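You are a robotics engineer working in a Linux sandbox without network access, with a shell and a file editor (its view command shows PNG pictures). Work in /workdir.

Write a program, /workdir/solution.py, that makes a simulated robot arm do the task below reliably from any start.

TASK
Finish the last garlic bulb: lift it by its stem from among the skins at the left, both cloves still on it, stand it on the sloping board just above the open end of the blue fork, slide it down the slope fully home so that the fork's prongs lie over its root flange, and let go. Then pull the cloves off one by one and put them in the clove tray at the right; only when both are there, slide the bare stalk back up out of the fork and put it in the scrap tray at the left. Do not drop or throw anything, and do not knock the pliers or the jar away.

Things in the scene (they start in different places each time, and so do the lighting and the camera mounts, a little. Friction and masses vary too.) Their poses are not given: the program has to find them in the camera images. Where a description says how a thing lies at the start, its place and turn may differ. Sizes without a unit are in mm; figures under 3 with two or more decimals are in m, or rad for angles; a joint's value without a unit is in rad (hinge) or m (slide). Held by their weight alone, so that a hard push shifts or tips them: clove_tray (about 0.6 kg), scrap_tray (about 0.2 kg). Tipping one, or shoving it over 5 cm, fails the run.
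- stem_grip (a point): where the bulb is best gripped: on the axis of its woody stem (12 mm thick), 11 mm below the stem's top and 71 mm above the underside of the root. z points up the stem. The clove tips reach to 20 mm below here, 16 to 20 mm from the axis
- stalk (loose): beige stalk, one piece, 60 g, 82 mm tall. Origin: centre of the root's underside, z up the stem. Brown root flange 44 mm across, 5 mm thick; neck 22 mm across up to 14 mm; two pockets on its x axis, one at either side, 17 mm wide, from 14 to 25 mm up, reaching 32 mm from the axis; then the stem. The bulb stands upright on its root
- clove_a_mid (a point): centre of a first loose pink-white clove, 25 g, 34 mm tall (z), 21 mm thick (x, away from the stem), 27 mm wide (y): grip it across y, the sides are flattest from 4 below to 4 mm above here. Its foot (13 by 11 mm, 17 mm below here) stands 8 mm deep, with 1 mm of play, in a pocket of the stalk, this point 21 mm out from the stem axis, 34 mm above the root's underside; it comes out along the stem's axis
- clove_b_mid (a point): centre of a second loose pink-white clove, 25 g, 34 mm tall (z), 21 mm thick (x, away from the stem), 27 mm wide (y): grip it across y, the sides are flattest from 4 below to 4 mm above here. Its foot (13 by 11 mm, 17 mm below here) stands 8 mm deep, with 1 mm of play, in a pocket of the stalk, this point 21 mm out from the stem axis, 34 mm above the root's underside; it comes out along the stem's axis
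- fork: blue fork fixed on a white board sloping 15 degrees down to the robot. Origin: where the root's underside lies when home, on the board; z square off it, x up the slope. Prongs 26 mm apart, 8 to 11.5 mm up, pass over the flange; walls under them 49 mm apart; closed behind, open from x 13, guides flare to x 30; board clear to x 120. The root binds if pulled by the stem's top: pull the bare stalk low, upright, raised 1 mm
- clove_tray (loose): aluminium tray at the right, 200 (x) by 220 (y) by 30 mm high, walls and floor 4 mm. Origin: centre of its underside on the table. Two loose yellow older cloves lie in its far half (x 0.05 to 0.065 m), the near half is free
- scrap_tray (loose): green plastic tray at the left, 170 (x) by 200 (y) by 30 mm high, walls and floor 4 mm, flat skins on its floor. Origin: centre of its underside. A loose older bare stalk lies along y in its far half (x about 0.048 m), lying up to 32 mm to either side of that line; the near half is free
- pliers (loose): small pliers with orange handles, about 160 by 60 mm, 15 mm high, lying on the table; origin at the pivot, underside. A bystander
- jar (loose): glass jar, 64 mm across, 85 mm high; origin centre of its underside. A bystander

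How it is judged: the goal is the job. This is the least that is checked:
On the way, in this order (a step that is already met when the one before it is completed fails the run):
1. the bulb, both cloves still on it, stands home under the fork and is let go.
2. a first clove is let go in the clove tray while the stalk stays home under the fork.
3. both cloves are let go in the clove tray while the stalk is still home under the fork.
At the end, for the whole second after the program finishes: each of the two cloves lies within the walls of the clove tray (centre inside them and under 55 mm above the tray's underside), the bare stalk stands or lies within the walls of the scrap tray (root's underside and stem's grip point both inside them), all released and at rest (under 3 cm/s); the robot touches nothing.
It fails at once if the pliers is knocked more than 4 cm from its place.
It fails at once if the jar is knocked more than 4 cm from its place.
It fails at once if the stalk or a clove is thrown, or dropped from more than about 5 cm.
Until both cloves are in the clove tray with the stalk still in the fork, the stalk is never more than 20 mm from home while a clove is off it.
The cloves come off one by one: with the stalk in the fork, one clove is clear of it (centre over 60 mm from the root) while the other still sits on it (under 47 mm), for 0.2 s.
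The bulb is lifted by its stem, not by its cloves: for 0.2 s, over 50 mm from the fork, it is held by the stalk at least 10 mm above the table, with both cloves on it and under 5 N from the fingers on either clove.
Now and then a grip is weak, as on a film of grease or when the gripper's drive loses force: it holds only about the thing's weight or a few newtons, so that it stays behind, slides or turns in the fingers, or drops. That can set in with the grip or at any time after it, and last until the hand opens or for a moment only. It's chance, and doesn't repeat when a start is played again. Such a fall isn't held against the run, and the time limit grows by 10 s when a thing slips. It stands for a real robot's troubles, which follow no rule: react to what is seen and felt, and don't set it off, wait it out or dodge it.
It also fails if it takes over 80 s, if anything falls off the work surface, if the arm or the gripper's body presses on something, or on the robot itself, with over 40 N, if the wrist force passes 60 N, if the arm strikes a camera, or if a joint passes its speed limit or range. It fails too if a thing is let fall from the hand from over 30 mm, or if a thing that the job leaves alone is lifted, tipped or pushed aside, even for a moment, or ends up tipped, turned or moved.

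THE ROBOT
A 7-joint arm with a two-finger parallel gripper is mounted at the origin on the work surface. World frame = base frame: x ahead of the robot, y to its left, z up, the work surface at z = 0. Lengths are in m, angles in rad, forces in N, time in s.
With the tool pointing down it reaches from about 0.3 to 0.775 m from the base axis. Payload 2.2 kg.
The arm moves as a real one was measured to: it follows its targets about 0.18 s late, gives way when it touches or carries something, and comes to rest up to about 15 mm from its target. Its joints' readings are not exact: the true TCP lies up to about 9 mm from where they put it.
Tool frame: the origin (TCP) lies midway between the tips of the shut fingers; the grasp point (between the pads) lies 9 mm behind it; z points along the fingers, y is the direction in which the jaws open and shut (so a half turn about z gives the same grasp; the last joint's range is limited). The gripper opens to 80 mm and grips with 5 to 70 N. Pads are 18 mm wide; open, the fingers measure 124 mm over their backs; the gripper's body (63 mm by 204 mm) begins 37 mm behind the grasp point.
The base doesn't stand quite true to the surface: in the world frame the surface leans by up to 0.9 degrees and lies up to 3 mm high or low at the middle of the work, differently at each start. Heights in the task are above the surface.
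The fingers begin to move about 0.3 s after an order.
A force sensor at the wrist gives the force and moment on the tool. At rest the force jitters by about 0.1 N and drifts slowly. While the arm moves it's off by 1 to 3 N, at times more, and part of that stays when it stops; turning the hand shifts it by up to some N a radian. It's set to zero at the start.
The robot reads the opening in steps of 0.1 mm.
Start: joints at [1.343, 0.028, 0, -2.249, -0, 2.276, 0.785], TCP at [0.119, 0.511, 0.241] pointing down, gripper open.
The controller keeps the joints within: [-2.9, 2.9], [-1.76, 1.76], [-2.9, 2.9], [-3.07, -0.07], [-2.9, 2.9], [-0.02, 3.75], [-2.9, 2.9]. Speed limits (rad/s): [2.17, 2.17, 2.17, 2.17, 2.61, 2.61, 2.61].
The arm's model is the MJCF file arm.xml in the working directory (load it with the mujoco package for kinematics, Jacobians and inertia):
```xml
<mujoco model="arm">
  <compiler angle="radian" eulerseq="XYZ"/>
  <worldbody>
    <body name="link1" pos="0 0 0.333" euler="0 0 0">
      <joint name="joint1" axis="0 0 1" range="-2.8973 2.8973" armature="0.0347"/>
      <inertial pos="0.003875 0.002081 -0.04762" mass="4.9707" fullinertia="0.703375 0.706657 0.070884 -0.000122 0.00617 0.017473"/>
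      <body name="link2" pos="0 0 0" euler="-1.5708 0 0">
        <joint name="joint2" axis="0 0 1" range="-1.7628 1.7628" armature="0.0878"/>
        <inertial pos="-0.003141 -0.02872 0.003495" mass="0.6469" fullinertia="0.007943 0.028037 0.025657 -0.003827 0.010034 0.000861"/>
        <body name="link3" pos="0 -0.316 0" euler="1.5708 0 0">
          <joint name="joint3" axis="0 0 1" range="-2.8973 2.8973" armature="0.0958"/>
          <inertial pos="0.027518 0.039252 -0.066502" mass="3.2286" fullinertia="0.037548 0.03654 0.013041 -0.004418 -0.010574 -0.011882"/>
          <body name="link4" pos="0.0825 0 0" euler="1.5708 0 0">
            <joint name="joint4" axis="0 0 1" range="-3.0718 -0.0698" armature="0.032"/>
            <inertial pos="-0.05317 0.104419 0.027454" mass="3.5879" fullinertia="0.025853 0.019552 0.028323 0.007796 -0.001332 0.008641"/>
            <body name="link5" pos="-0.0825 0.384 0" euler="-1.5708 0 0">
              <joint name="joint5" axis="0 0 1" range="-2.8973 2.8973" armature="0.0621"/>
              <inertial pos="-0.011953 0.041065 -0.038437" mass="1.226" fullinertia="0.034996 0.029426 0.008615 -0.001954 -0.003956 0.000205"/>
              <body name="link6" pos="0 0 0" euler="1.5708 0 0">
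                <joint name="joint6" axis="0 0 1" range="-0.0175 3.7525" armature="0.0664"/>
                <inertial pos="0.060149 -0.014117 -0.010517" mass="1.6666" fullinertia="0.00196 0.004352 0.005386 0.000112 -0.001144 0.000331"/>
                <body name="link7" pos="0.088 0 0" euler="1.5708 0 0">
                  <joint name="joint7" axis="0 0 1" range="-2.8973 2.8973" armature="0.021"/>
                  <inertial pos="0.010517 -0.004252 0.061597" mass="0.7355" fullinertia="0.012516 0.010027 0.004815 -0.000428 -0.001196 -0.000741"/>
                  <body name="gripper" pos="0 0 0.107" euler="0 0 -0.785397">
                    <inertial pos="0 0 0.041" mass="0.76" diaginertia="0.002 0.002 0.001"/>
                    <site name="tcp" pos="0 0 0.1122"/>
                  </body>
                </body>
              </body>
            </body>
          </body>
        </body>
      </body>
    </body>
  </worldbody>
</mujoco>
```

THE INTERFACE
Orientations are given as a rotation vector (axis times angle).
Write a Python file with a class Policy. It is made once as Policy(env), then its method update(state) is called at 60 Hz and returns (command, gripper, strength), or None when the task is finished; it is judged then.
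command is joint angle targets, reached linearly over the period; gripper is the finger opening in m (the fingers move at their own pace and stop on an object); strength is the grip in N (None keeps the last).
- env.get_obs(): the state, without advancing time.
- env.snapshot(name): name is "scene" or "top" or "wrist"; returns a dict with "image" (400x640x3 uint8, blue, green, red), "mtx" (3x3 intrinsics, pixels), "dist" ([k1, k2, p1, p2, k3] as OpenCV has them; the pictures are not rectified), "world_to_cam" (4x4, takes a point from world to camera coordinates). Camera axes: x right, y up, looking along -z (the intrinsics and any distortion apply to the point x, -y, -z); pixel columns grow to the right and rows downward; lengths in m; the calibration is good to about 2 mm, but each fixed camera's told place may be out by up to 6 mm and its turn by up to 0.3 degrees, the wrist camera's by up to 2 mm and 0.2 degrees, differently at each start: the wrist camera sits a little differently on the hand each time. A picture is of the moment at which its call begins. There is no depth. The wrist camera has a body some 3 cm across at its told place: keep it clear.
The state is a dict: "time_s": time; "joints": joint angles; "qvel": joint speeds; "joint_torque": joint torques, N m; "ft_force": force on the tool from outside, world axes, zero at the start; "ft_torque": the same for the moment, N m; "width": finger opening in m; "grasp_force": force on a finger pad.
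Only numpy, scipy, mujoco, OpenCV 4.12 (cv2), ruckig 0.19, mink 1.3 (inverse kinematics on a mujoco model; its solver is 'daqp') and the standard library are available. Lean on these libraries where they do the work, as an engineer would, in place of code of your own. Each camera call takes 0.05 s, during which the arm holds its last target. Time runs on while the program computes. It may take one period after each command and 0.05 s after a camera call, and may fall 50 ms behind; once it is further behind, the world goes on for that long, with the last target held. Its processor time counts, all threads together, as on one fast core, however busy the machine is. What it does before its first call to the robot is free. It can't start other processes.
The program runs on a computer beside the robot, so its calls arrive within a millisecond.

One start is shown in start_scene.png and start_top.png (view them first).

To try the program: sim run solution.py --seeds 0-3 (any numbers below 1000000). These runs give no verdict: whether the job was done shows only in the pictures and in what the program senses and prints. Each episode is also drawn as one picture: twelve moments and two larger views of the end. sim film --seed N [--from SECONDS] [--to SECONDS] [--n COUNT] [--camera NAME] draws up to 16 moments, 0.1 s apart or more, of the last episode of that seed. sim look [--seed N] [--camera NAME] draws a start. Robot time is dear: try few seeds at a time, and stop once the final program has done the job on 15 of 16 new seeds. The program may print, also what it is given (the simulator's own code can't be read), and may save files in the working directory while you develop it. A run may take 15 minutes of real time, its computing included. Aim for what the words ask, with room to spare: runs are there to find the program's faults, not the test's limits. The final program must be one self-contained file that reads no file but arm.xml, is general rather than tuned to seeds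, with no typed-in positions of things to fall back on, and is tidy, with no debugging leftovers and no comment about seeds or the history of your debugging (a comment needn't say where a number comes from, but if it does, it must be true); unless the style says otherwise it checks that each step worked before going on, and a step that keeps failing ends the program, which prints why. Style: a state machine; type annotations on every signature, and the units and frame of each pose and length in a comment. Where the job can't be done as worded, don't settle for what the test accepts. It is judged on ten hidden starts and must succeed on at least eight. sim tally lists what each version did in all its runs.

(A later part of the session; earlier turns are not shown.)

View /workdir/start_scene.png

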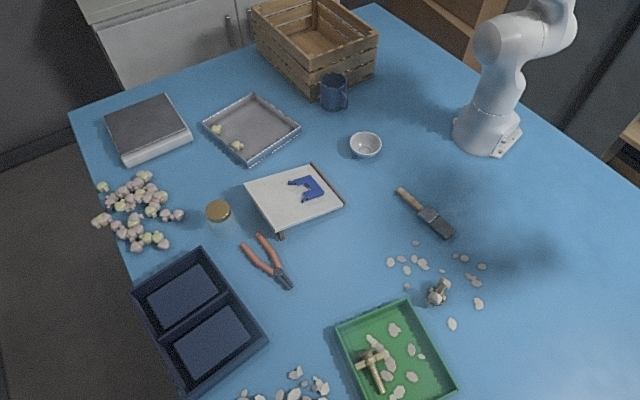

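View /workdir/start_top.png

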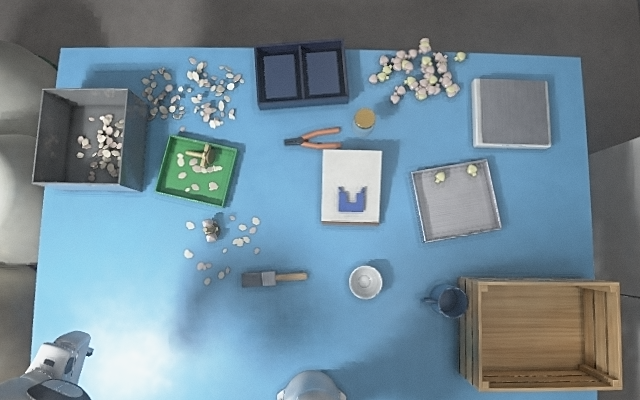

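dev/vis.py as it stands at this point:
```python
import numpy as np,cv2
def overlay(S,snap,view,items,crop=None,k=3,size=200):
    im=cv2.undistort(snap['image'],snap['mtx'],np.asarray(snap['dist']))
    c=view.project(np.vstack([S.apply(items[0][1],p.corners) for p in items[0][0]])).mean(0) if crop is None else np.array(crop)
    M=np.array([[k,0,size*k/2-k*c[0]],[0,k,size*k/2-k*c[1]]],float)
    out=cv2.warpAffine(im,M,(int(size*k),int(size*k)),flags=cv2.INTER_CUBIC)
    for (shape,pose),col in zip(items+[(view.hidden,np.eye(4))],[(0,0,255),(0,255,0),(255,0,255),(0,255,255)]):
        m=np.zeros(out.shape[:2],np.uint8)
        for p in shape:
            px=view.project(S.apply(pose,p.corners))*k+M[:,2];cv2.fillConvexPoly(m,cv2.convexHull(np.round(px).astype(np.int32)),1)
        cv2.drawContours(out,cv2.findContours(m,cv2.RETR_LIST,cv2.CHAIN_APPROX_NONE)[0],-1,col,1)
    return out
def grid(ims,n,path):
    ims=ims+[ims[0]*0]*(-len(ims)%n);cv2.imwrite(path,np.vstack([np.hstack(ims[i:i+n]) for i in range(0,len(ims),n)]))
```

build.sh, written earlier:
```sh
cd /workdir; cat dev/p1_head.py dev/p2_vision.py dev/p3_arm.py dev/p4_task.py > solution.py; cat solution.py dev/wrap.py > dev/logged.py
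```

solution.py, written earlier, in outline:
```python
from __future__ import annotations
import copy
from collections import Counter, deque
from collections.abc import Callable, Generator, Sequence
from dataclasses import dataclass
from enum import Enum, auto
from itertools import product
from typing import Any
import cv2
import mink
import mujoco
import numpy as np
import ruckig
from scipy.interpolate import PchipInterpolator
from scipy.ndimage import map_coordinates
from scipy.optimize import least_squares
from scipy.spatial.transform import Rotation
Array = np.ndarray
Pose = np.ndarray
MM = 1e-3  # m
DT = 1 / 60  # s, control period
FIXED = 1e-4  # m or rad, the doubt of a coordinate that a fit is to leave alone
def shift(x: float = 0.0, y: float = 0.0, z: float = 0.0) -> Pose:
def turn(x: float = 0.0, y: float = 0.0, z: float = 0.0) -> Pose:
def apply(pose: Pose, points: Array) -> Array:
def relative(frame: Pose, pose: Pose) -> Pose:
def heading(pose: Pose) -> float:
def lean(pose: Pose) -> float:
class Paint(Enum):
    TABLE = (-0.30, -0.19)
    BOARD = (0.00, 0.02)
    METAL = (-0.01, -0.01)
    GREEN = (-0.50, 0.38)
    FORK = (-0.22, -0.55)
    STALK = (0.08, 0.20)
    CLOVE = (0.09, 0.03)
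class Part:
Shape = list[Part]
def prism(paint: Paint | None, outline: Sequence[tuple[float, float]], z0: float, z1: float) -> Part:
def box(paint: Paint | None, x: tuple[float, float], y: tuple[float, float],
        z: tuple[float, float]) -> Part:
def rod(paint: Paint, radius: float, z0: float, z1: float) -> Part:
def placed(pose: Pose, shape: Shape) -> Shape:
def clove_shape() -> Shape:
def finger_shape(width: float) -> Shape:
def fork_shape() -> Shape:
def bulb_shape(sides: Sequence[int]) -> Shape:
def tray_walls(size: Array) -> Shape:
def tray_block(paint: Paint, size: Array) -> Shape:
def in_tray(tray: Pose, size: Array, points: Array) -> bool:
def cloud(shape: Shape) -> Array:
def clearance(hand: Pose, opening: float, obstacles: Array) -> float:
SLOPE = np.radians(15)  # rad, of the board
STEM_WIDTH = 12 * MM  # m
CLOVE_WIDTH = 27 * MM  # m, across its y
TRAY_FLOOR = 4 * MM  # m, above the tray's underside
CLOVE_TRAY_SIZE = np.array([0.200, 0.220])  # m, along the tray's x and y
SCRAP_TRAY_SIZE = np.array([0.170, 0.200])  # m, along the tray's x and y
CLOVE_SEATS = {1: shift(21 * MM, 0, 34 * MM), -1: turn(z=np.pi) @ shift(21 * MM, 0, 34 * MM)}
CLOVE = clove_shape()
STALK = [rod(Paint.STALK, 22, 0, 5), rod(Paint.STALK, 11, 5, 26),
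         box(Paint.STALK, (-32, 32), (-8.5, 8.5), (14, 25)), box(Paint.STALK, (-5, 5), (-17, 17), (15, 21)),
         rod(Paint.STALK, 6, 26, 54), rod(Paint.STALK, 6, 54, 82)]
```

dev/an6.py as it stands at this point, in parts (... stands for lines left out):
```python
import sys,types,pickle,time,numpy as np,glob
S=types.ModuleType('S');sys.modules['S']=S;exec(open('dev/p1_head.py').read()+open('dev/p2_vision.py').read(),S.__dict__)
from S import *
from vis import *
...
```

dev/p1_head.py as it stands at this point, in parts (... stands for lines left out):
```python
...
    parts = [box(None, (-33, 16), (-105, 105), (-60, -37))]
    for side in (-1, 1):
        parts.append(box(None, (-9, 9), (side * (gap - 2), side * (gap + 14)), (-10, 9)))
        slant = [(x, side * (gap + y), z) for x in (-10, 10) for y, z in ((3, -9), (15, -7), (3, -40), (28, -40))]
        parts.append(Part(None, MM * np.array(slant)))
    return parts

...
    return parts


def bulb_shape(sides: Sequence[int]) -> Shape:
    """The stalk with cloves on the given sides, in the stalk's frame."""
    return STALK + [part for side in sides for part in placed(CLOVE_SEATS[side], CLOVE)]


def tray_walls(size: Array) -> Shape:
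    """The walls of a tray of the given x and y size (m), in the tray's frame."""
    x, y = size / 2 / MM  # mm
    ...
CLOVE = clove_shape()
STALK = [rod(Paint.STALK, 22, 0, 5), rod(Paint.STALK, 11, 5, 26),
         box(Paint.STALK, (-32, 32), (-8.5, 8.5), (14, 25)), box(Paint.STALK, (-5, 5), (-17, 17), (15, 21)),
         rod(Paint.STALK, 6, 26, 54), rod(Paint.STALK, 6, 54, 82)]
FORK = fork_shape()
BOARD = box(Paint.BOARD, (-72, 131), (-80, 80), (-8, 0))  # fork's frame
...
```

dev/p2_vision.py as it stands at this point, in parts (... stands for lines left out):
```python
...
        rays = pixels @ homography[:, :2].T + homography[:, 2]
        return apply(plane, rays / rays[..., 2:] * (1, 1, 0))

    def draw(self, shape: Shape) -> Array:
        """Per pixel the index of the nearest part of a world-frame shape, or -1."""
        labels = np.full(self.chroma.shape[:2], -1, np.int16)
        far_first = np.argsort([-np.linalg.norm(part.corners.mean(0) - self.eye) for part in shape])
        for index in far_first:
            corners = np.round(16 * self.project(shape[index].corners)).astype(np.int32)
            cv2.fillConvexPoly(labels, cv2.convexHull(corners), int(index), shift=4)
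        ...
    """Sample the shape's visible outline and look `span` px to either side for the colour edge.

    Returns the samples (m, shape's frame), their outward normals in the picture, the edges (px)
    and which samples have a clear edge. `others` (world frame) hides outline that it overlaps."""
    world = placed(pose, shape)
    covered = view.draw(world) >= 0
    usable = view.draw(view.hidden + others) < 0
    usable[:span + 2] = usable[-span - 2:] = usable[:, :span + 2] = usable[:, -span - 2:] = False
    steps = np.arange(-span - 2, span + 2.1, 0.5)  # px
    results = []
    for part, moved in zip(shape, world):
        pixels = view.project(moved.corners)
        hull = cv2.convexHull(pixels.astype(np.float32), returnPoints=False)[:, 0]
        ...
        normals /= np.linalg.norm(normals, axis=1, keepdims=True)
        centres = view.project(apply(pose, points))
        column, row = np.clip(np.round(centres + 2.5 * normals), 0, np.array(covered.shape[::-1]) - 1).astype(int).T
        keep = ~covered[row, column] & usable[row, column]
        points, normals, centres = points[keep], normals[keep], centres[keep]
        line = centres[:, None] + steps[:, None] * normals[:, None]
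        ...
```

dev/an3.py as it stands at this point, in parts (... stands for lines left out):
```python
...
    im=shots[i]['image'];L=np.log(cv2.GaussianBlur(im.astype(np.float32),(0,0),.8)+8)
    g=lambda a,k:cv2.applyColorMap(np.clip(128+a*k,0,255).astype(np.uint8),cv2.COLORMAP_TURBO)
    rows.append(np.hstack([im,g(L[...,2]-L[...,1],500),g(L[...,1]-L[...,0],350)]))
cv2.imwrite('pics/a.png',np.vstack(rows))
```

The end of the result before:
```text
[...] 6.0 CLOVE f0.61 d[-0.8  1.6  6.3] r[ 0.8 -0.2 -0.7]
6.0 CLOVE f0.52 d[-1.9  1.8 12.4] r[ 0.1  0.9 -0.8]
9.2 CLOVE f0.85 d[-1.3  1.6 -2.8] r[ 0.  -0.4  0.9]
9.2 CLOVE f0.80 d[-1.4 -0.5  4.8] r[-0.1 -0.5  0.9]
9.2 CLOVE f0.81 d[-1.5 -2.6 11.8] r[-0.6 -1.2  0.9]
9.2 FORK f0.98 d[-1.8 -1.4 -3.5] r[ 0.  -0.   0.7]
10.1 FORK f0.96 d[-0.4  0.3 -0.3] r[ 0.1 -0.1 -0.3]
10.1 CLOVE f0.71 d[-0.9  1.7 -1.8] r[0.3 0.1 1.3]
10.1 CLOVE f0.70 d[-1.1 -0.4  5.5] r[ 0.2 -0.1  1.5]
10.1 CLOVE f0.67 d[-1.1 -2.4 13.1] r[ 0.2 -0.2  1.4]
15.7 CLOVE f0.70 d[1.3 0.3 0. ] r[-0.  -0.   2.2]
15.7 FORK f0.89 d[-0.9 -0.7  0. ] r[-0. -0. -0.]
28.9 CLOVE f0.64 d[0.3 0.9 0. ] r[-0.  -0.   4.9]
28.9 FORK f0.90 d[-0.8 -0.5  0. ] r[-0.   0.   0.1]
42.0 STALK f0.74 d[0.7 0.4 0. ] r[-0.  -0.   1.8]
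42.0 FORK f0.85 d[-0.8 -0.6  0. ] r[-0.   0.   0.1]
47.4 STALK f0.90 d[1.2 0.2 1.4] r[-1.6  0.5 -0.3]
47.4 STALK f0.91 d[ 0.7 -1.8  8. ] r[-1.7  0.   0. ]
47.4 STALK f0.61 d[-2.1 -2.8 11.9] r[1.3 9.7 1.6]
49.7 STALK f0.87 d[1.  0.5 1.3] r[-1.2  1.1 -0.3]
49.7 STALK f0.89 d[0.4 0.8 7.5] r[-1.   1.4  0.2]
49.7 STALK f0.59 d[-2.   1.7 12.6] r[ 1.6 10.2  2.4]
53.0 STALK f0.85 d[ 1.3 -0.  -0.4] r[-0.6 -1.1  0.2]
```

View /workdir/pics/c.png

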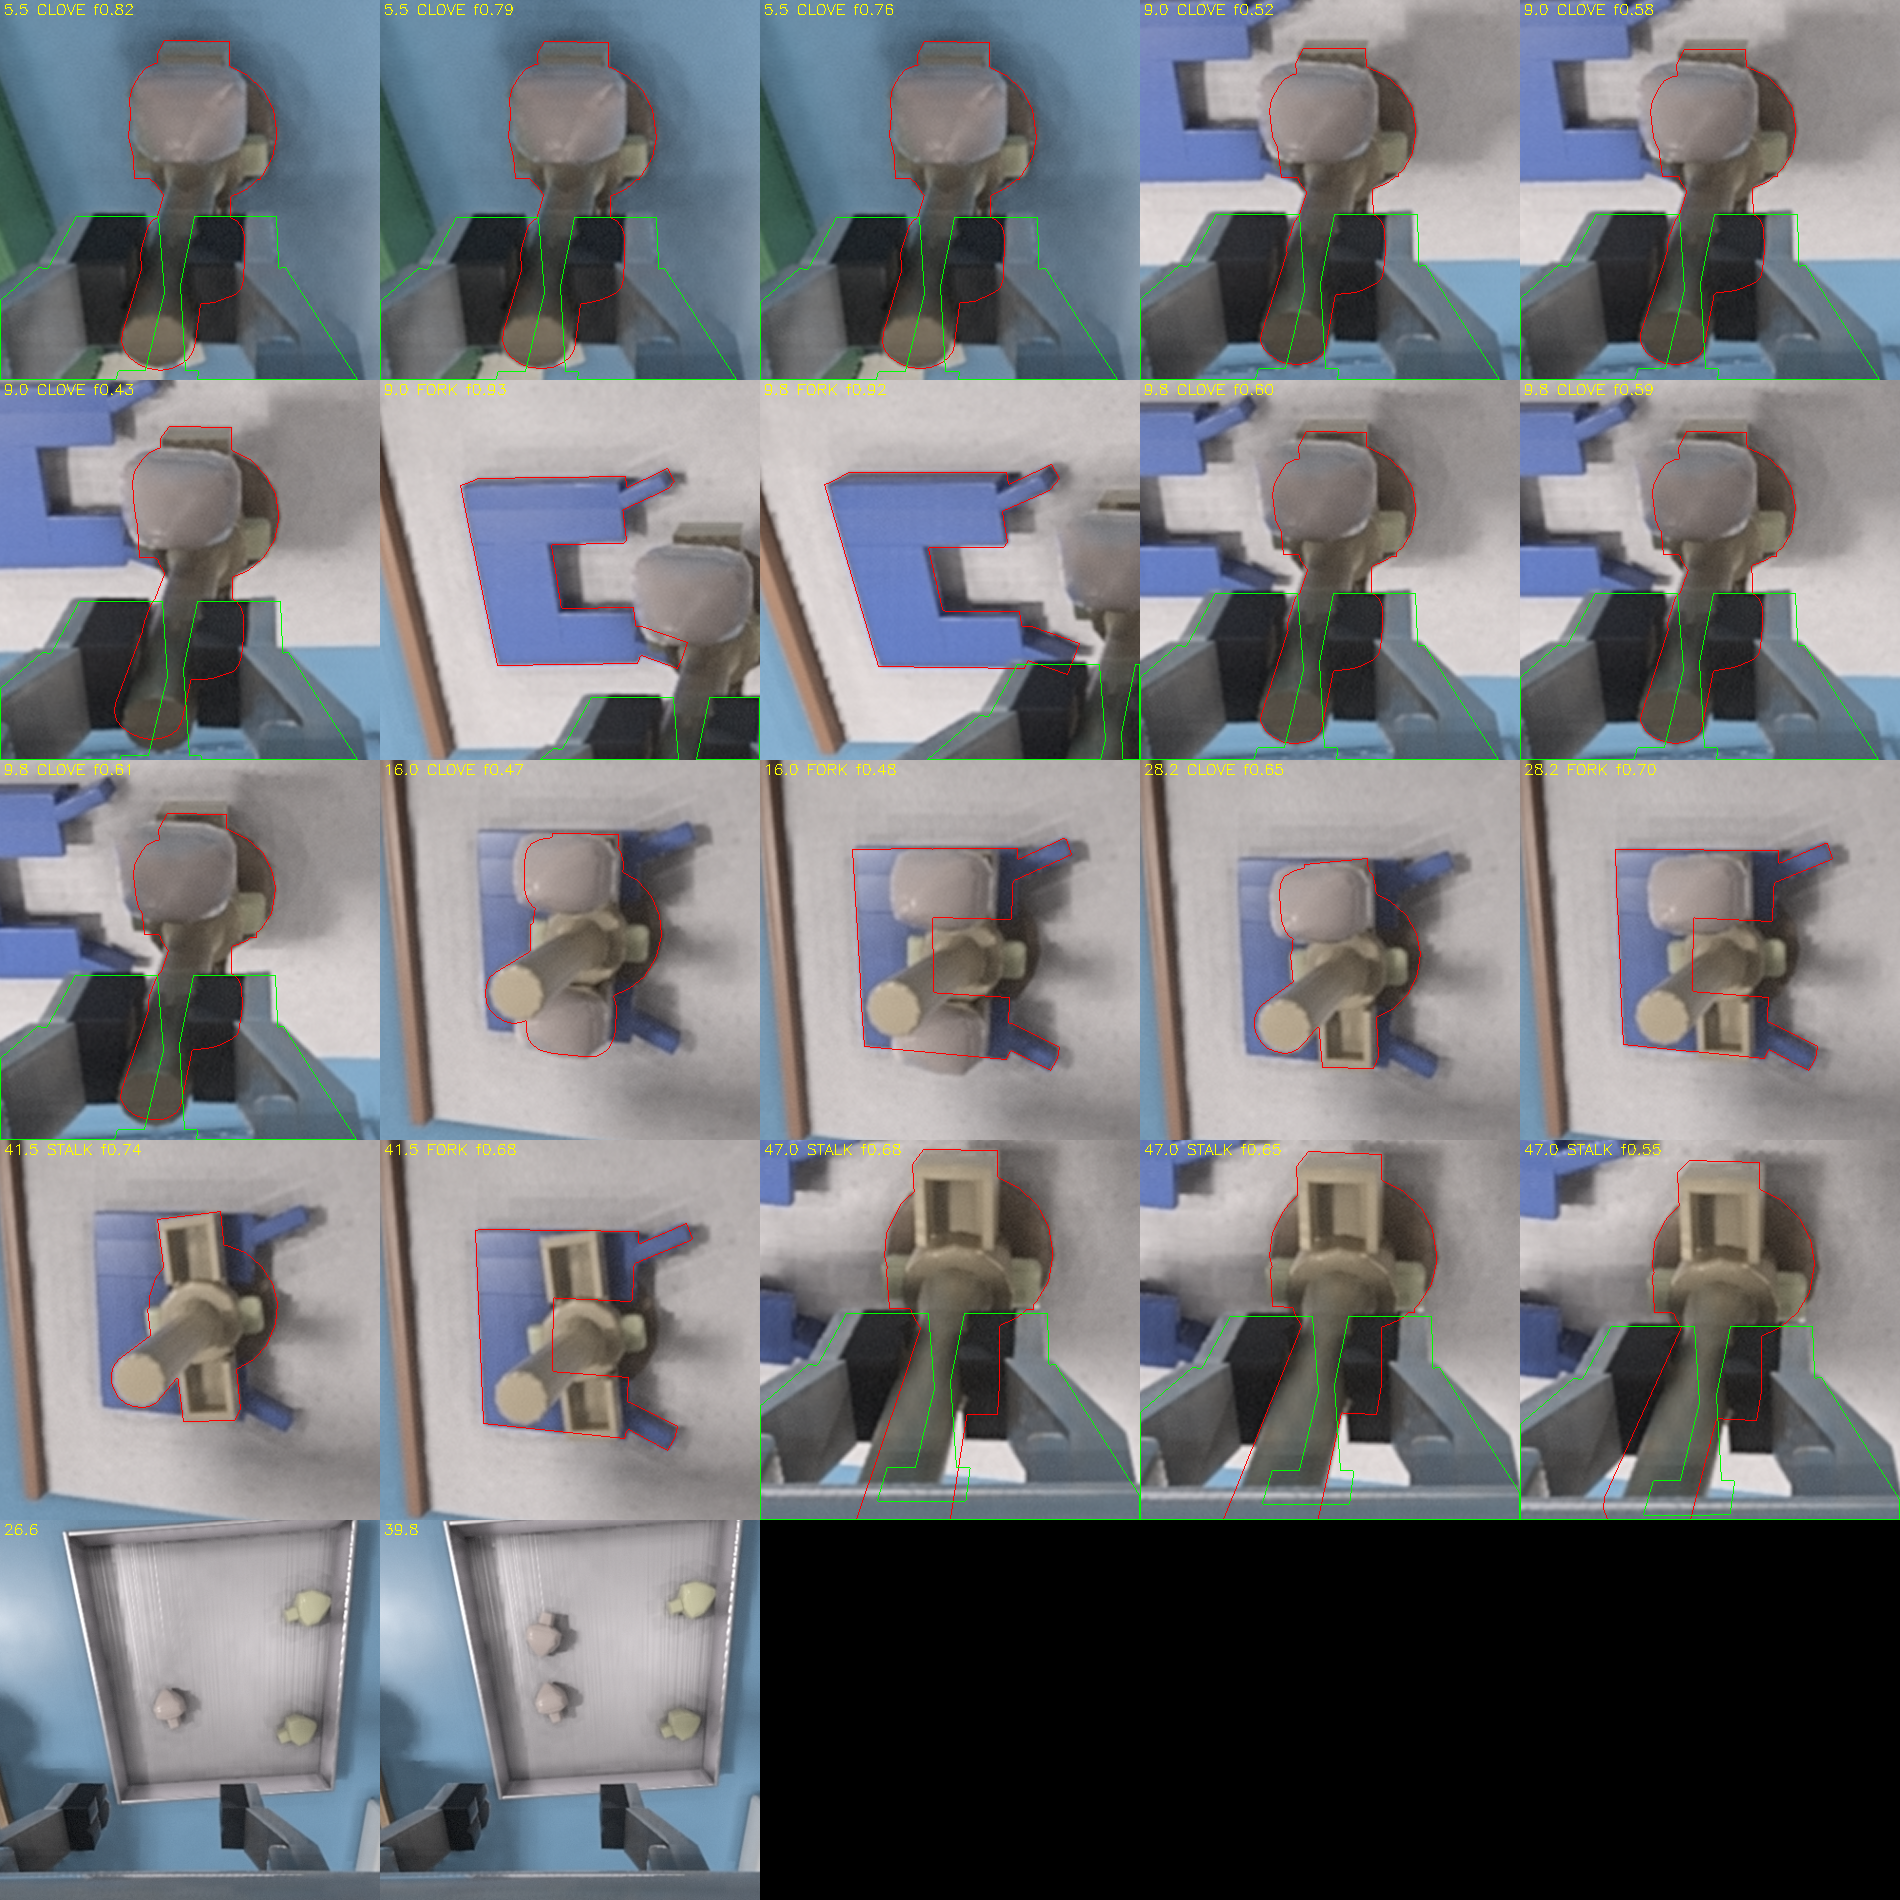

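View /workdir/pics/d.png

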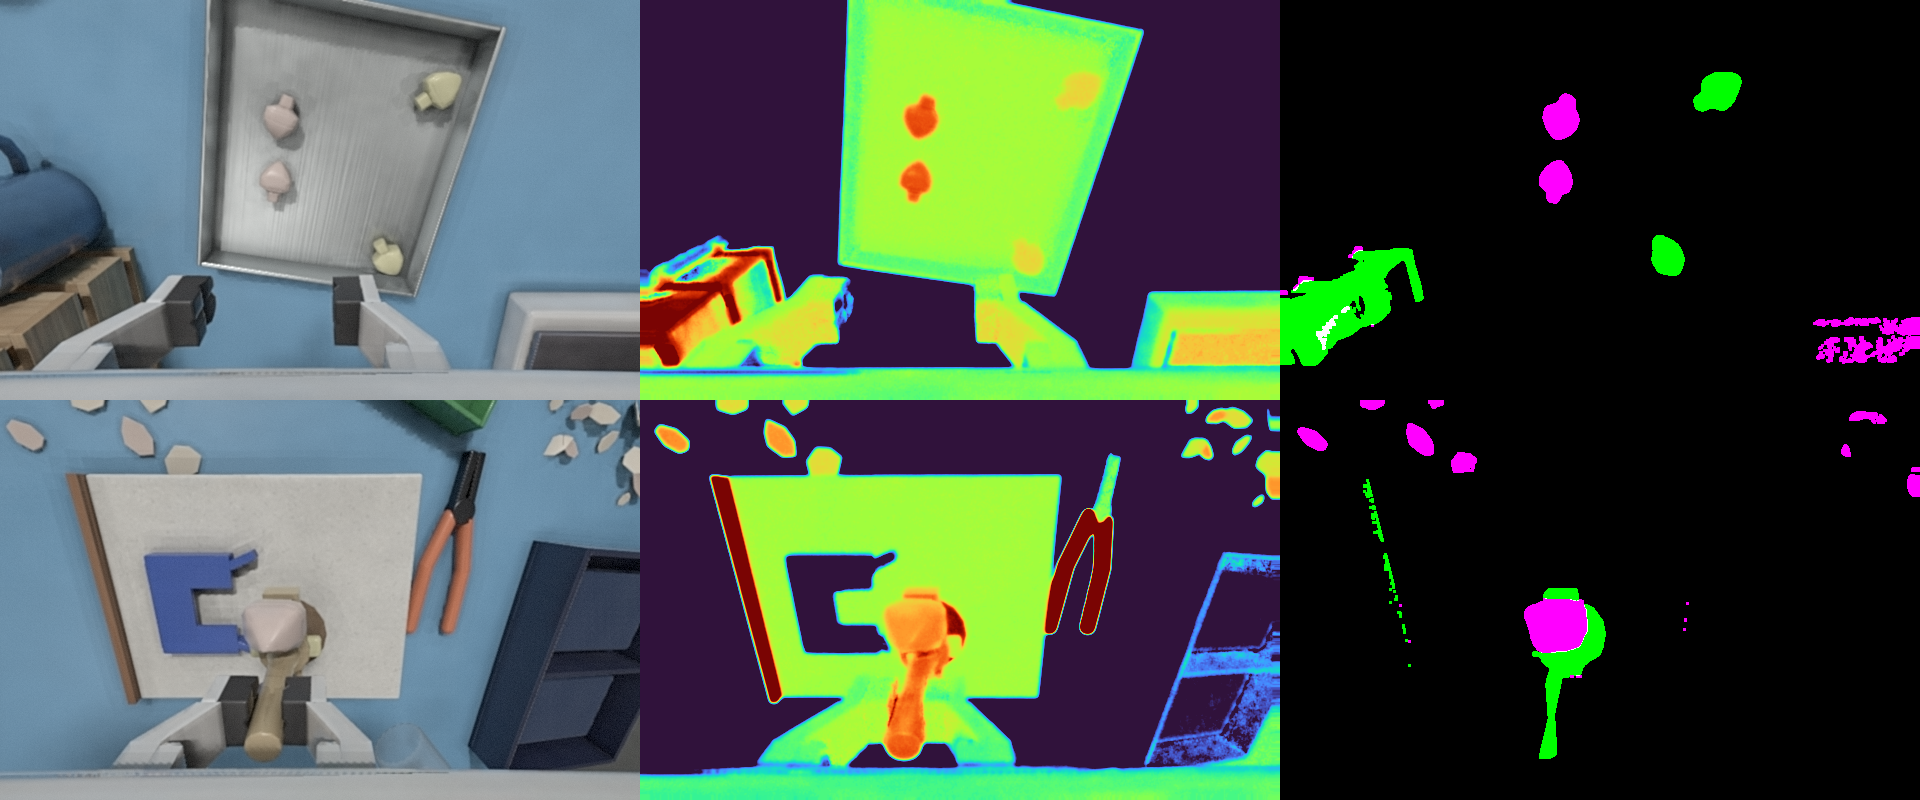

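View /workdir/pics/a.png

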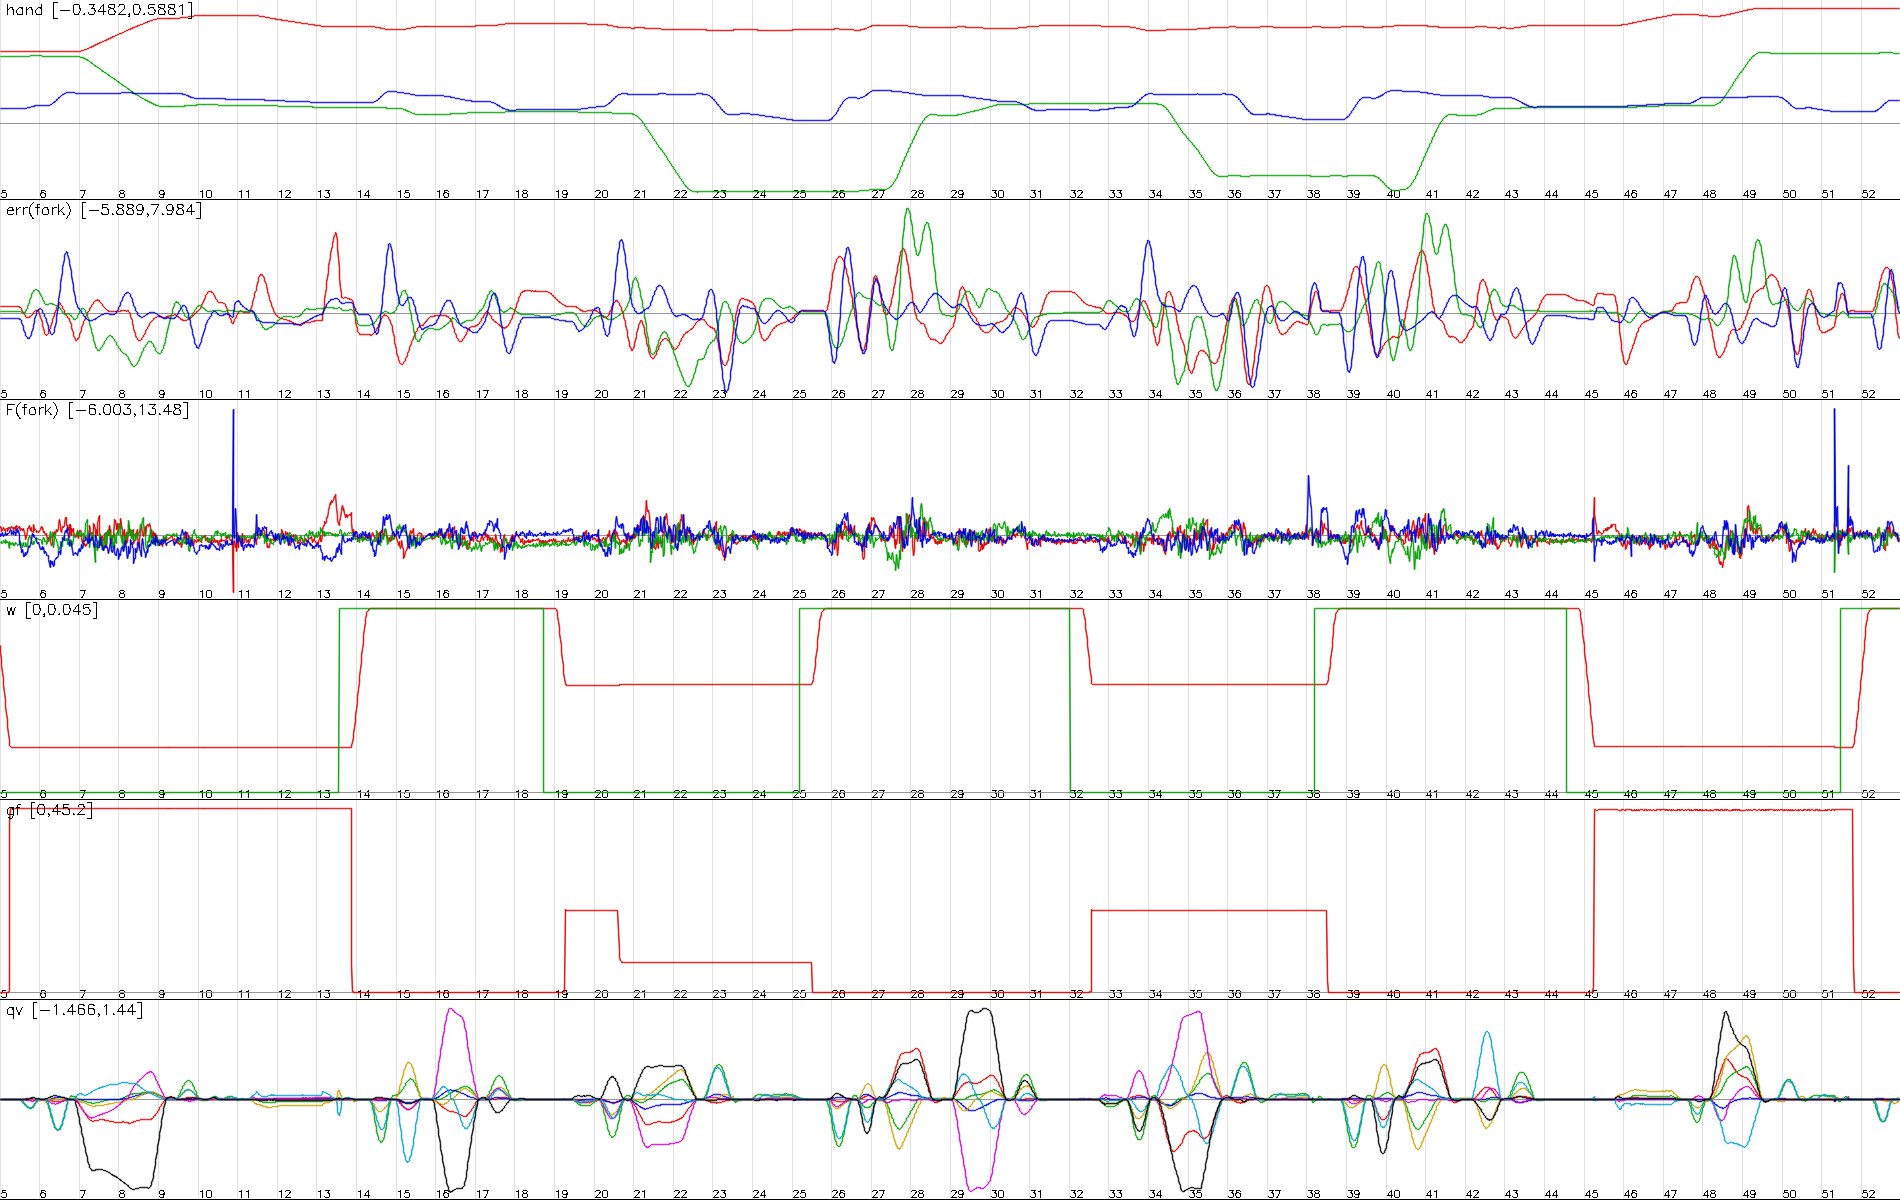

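```bash
cd /workdir; python - <<'E'
p='dev/p1_head.py';s=open(p).read()
a=s.index("def bulb_shape");b=s.index("def tray_walls")
s=s[:a]+'''def bulb_shape(sides: Sequence[int], sag: float = 0.0) -> Shape:
    """The stalk with cloves on the given sides, in the stalk's frame; the cloves lean `sag` rad towards its y."""
    leaning = shift(z=20 * MM) @ turn(x=-sag) @ shift(z=-20 * MM)
    return STALK + [part for side in sides for part in placed(leaning @ CLOVE_SEATS[side], CLOVE)]


'''+s[b:]
s=s.replace("rod(Paint.STALK, 6, 26, 54), rod(Paint.STALK, 6, 54, 82)]","rod(Paint.STALK, 6, 26, 54), rod(Paint.STALK, 6, 54, 77), rod(Paint.STALK, 6, 77, 82)]")
s=s.replace('''        slant = [(x, side * (gap + y), z) for x in (-10, 10) for y, z in ((3, -9), (15, -7), (3, -40), (28, -40))]
''','''        slant = [(x, side * (gap + y), z) for x in (-10, 10) for y, z in ((7, -9), (15, -7), (10, -40), (28, -40))]
''')
open(p,'w').write(s)
p='dev/p2_vision.py';s=open(p).read()
s=s.replace('''        far_first = np.argsort([-np.linalg.norm(part.corners.mean(0) - self.eye) for part in shape])
        for index in far_first:''','''        for index in np.argsort(-self.distances(shape)):''')
s=s.replace('''    def draw(self''','''    def distances(self, shape: Shape) -> Array:
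        """From the camera to the middle of each part of a world-frame shape, m."""
        return np.array([np.linalg.norm(part.corners.mean(0) - self.eye) for part in shape])

    def draw(self''')
s=s.replace('''    usable = view.draw(view.hidden + others) < 0
    usable[:span + 2] = usable[-span - 2:] = usable[:, :span + 2] = usable[:, -span - 2:] = False
''','''    covered[:span + 2] = covered[-span - 2:] = covered[:, :span + 2] = covered[:, -span - 2:] = True
    screens, screen_distances = view.draw(view.hidden + others), np.r_[view.distances(view.hidden + others), np.inf]
''')
s=s.replace("for part, moved in zip(shape, world):","for part, moved, distance in zip(shape, world, view.distances(world)):")
s=s.replace("keep = ~covered[row, column] & usable[row, column]","keep = ~covered[row, column] & (screen_distances[screens[row, column]] > distance)")
s=s.replace("`others` (world frame) hides outline that it overlaps.","`others` (world frame) may hide some of the outline.")
s=s.replace('''def spun(''','''def fit_bulb(view: View, sides: Sequence[int], guesses: Sequence[Pose], ground: Paint,
             doubt: Sequence[float]) -> tuple[Pose, float]:
    """The best `refine` of the stalk with cloves on those sides; on a slope they may lean in their pockets."""
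    downhill = -guesses[0][2, 1]  # sine of the slope along the stalk's y
    sags = (0.0, np.sign(downhill) * 0.2) if sides and abs(downhill) > 0.1 else (0.0,)  # rad
    return max((refine([view], bulb_shape(sides, sag), guess, ground, doubt) for sag, guess in product(sags, guesses)),
               key=lambda result: result[1])


def spun(''')
open(p,'w').write(s)
E
sh dev/build.sh; cat > dev/an11.py <<'E'
import sys,pickle,glob,numpy as np,cv2
sys.path.insert(0,'.');import solution as S
from solution import *;from vis import *
np.set_printoptions(precision=1,suppress=True,linewidth=200)
ims=[]
for f in ['2815475','5699677','5709892','5608162','5608053']:
    L=pickle.load(open(f'data/run_{f}.pkl','rb'));seen=set();held=None;print(f)
    for i,sh,g,p,fit,txt in L['fits']:
        snap,hid,st,hd=L['snaps'][i]
        if i in seen or not hid or sh[0][0]!='STALK' or st['time_s']<4: continue
        seen.add(i);v=View(snap,placed(hd,finger_shape(st['width'])));n=(len(sh)-6)//2;sides=[[],[1],[-1,1]][n]
        if st['width']<.02:
            if n==2:
                if held is None: held=relative(hd,g)
                g=hd@held
            q,ft=fit_bulb(v,sides,[shift(z=-d)@g for d in(0,.008,.016)],Paint.TABLE if st['time_s']<7.5 else Paint.BOARD,(3*MM,3*MM,5*MM,.03,.1,.05));k='hand'
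        elif st['time_s']<45:
            q,ft=fit_bulb(v,sides,[g],Paint.BOARD,(3*MM,3*MM,FIXED,FIXED,FIXED,.1));k='insp'
        else: continue
        d=relative(g,q);print('  ',k,txt[:5],n,round(fit,2),round(ft,2),d[:3,3]*1e3,Rotation.from_matrix(d[:3,:3]).as_rotvec()*57.3)
        if n==2 and len(ims)<20: ims.append(overlay(S,snap,v,[(bulb_shape(sides),q)],k=1.9,size=200))
grid(ims,5,'pics/a.png')
E
python dev/an11.py
```

View /workdir/pics/a.png

```text
2815475
   hand 5.5 C 2 0.73 0.72 [-0.9  1.2 -0.6] [1.5 0.5 0.1]
   hand 9.0 C 2 0.58 0.64 [-3.   1.5 -6.2] [-0.6 -1.6  0.6]
   hand 9.8 C 2 0.5 0.58 [-1.5  1.6 -3.4] [ 0.2 -0.1 -0.9]
   insp 15.5  2 0.67 0.71 [ 1.8 -0.6  0. ] [ 0.  -0.   1.1]
5699677
   hand 5.5 C 2 0.82 0.67 [-0.6  1.4 -1. ] [ 1.6  0.2 -0.3]
   hand 9.0 C 2 0.52 0.63 [ -4.8   1.3 -10.8] [-1.9 -4.   1.1]
   hand 9.8 C 2 0.6 0.55 [-1.8  1.6 -4.4] [-0.1 -0.5 -1.4]
   insp 16.0  2 0.47 0.58 [-0.6  0.1  0. ] [ 0.  -0.   0.1]
   insp 28.2  1 0.65 0.71 [-0.1  1.3  0. ] [ 0.  -0.   3.9]
   insp 41.5  0 0.74 0.76 [ 0.8  0.8 -0. ] [0.  0.  2.4]
   hand 47.0  0 0.68 0.58 [-0.1  0.1  0.7] [-2.2  0.8 -1.3]
   hand 49.4  0 0.77 0.72 [0.1 0.1 1.2] [-3.1 -2.6 -2.4]
5709892
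   hand 6.0 C 2 0.63 0.59 [-0.8  1.7 -1.6] [ 0.8 -0.1 -0.9]
   hand 9.2 C 2 0.85 0.87 [-2.1  1.6 -4.4] [ 0.4 -0.1 -0. ]
   hand 10.1  2 0.71 0.89 [-1.6  1.7 -3.8] [ 0.3 -0.9  0.4]
   insp 15.7  2 0.7 0.81 [ 1.5 -0.1  0. ] [-0.  -0.   2.2]
   insp 28.9  1 0.64 0.71 [0.3 0.8 0. ] [-0.  -0.   2.8]
   insp 42.0  0 0.74 0.75 [0.8 0.4 0. ] [-0.   0.   1.9]
   hand 47.4  0 0.9 0.89 [1.2 0.2 0.5] [-1.5 -0.7  0.2]
   hand 49.7  0 0.87 0.84 [1.  0.6 0.9] [-0.9  0.4 -0.1]
5608162
   hand 6.0 C 2 0.68 0.6 [-0.2  1.1  0.2] [ 0.5  0.4 -0.5]
   hand 9.4 C 2 0.6 0.72 [-1.4  1.4 -0.9] [ 0.5  0.6 -0.7]
   hand 10.1  2 0.65 0.79 [-1.6  1.2 -2. ] [ 0.1 -0.1 -0.8]
   insp 15.8  2 0.66 0.81 [1.2 0.1 0. ] [0.  0.  1.4]
   insp 27.8  1 0.65 0.8 [ 0.4  0.2 -0. ] [ 0.  -0.   0.2]
   insp 40.2  0 0.76 0.79 [ 0.8  0.9 -0. ] [ 0.  -0.   2.9]
   hand 44.9  0 0.91 0.86 [ 1.6  0.8 -1.5] [-0.6 -0.8 -0. ]
   hand 47.2  0 0.88 0.76 [ 1.8  0.7 -0.2] [-1.  -2.1 -0.1]
5608053
   hand 6.6 C 2 0.88 0.73 [ 0.1  1.5 -0.9] [-0.5  0.3 -0.9]
   hand 8.8 C 2 0.59 0.67 [-4.8  2.5 -9. ] [-1.6 -1.9 -1.1]
   hand 9.7 C 2 0.64 0.71 [-0.9  2.2 -2.9] [-0.2  0.3 -1.1]
   insp 15.1  2 0.74 0.76 [ 1.6 -0.5  0. ] [-0.  -0.   0.2]
   insp 27.3  1 0.79 0.82 [0.2 0.7 0. ] [-0.   0.   3.3]
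   insp 39.6  0 0.82 0.84 [0.3 0.2 0. ] [-0.   0.  -3.3]
   hand 45.0  0 0.74 0.79 [0.1 0.8 0.7] [-1.9  1.1 -1.1]
   hand 47.2  0 0.78 0.6 [-0.2  0.7 -0.2] [-1.3 -5.8 -1.8]
```

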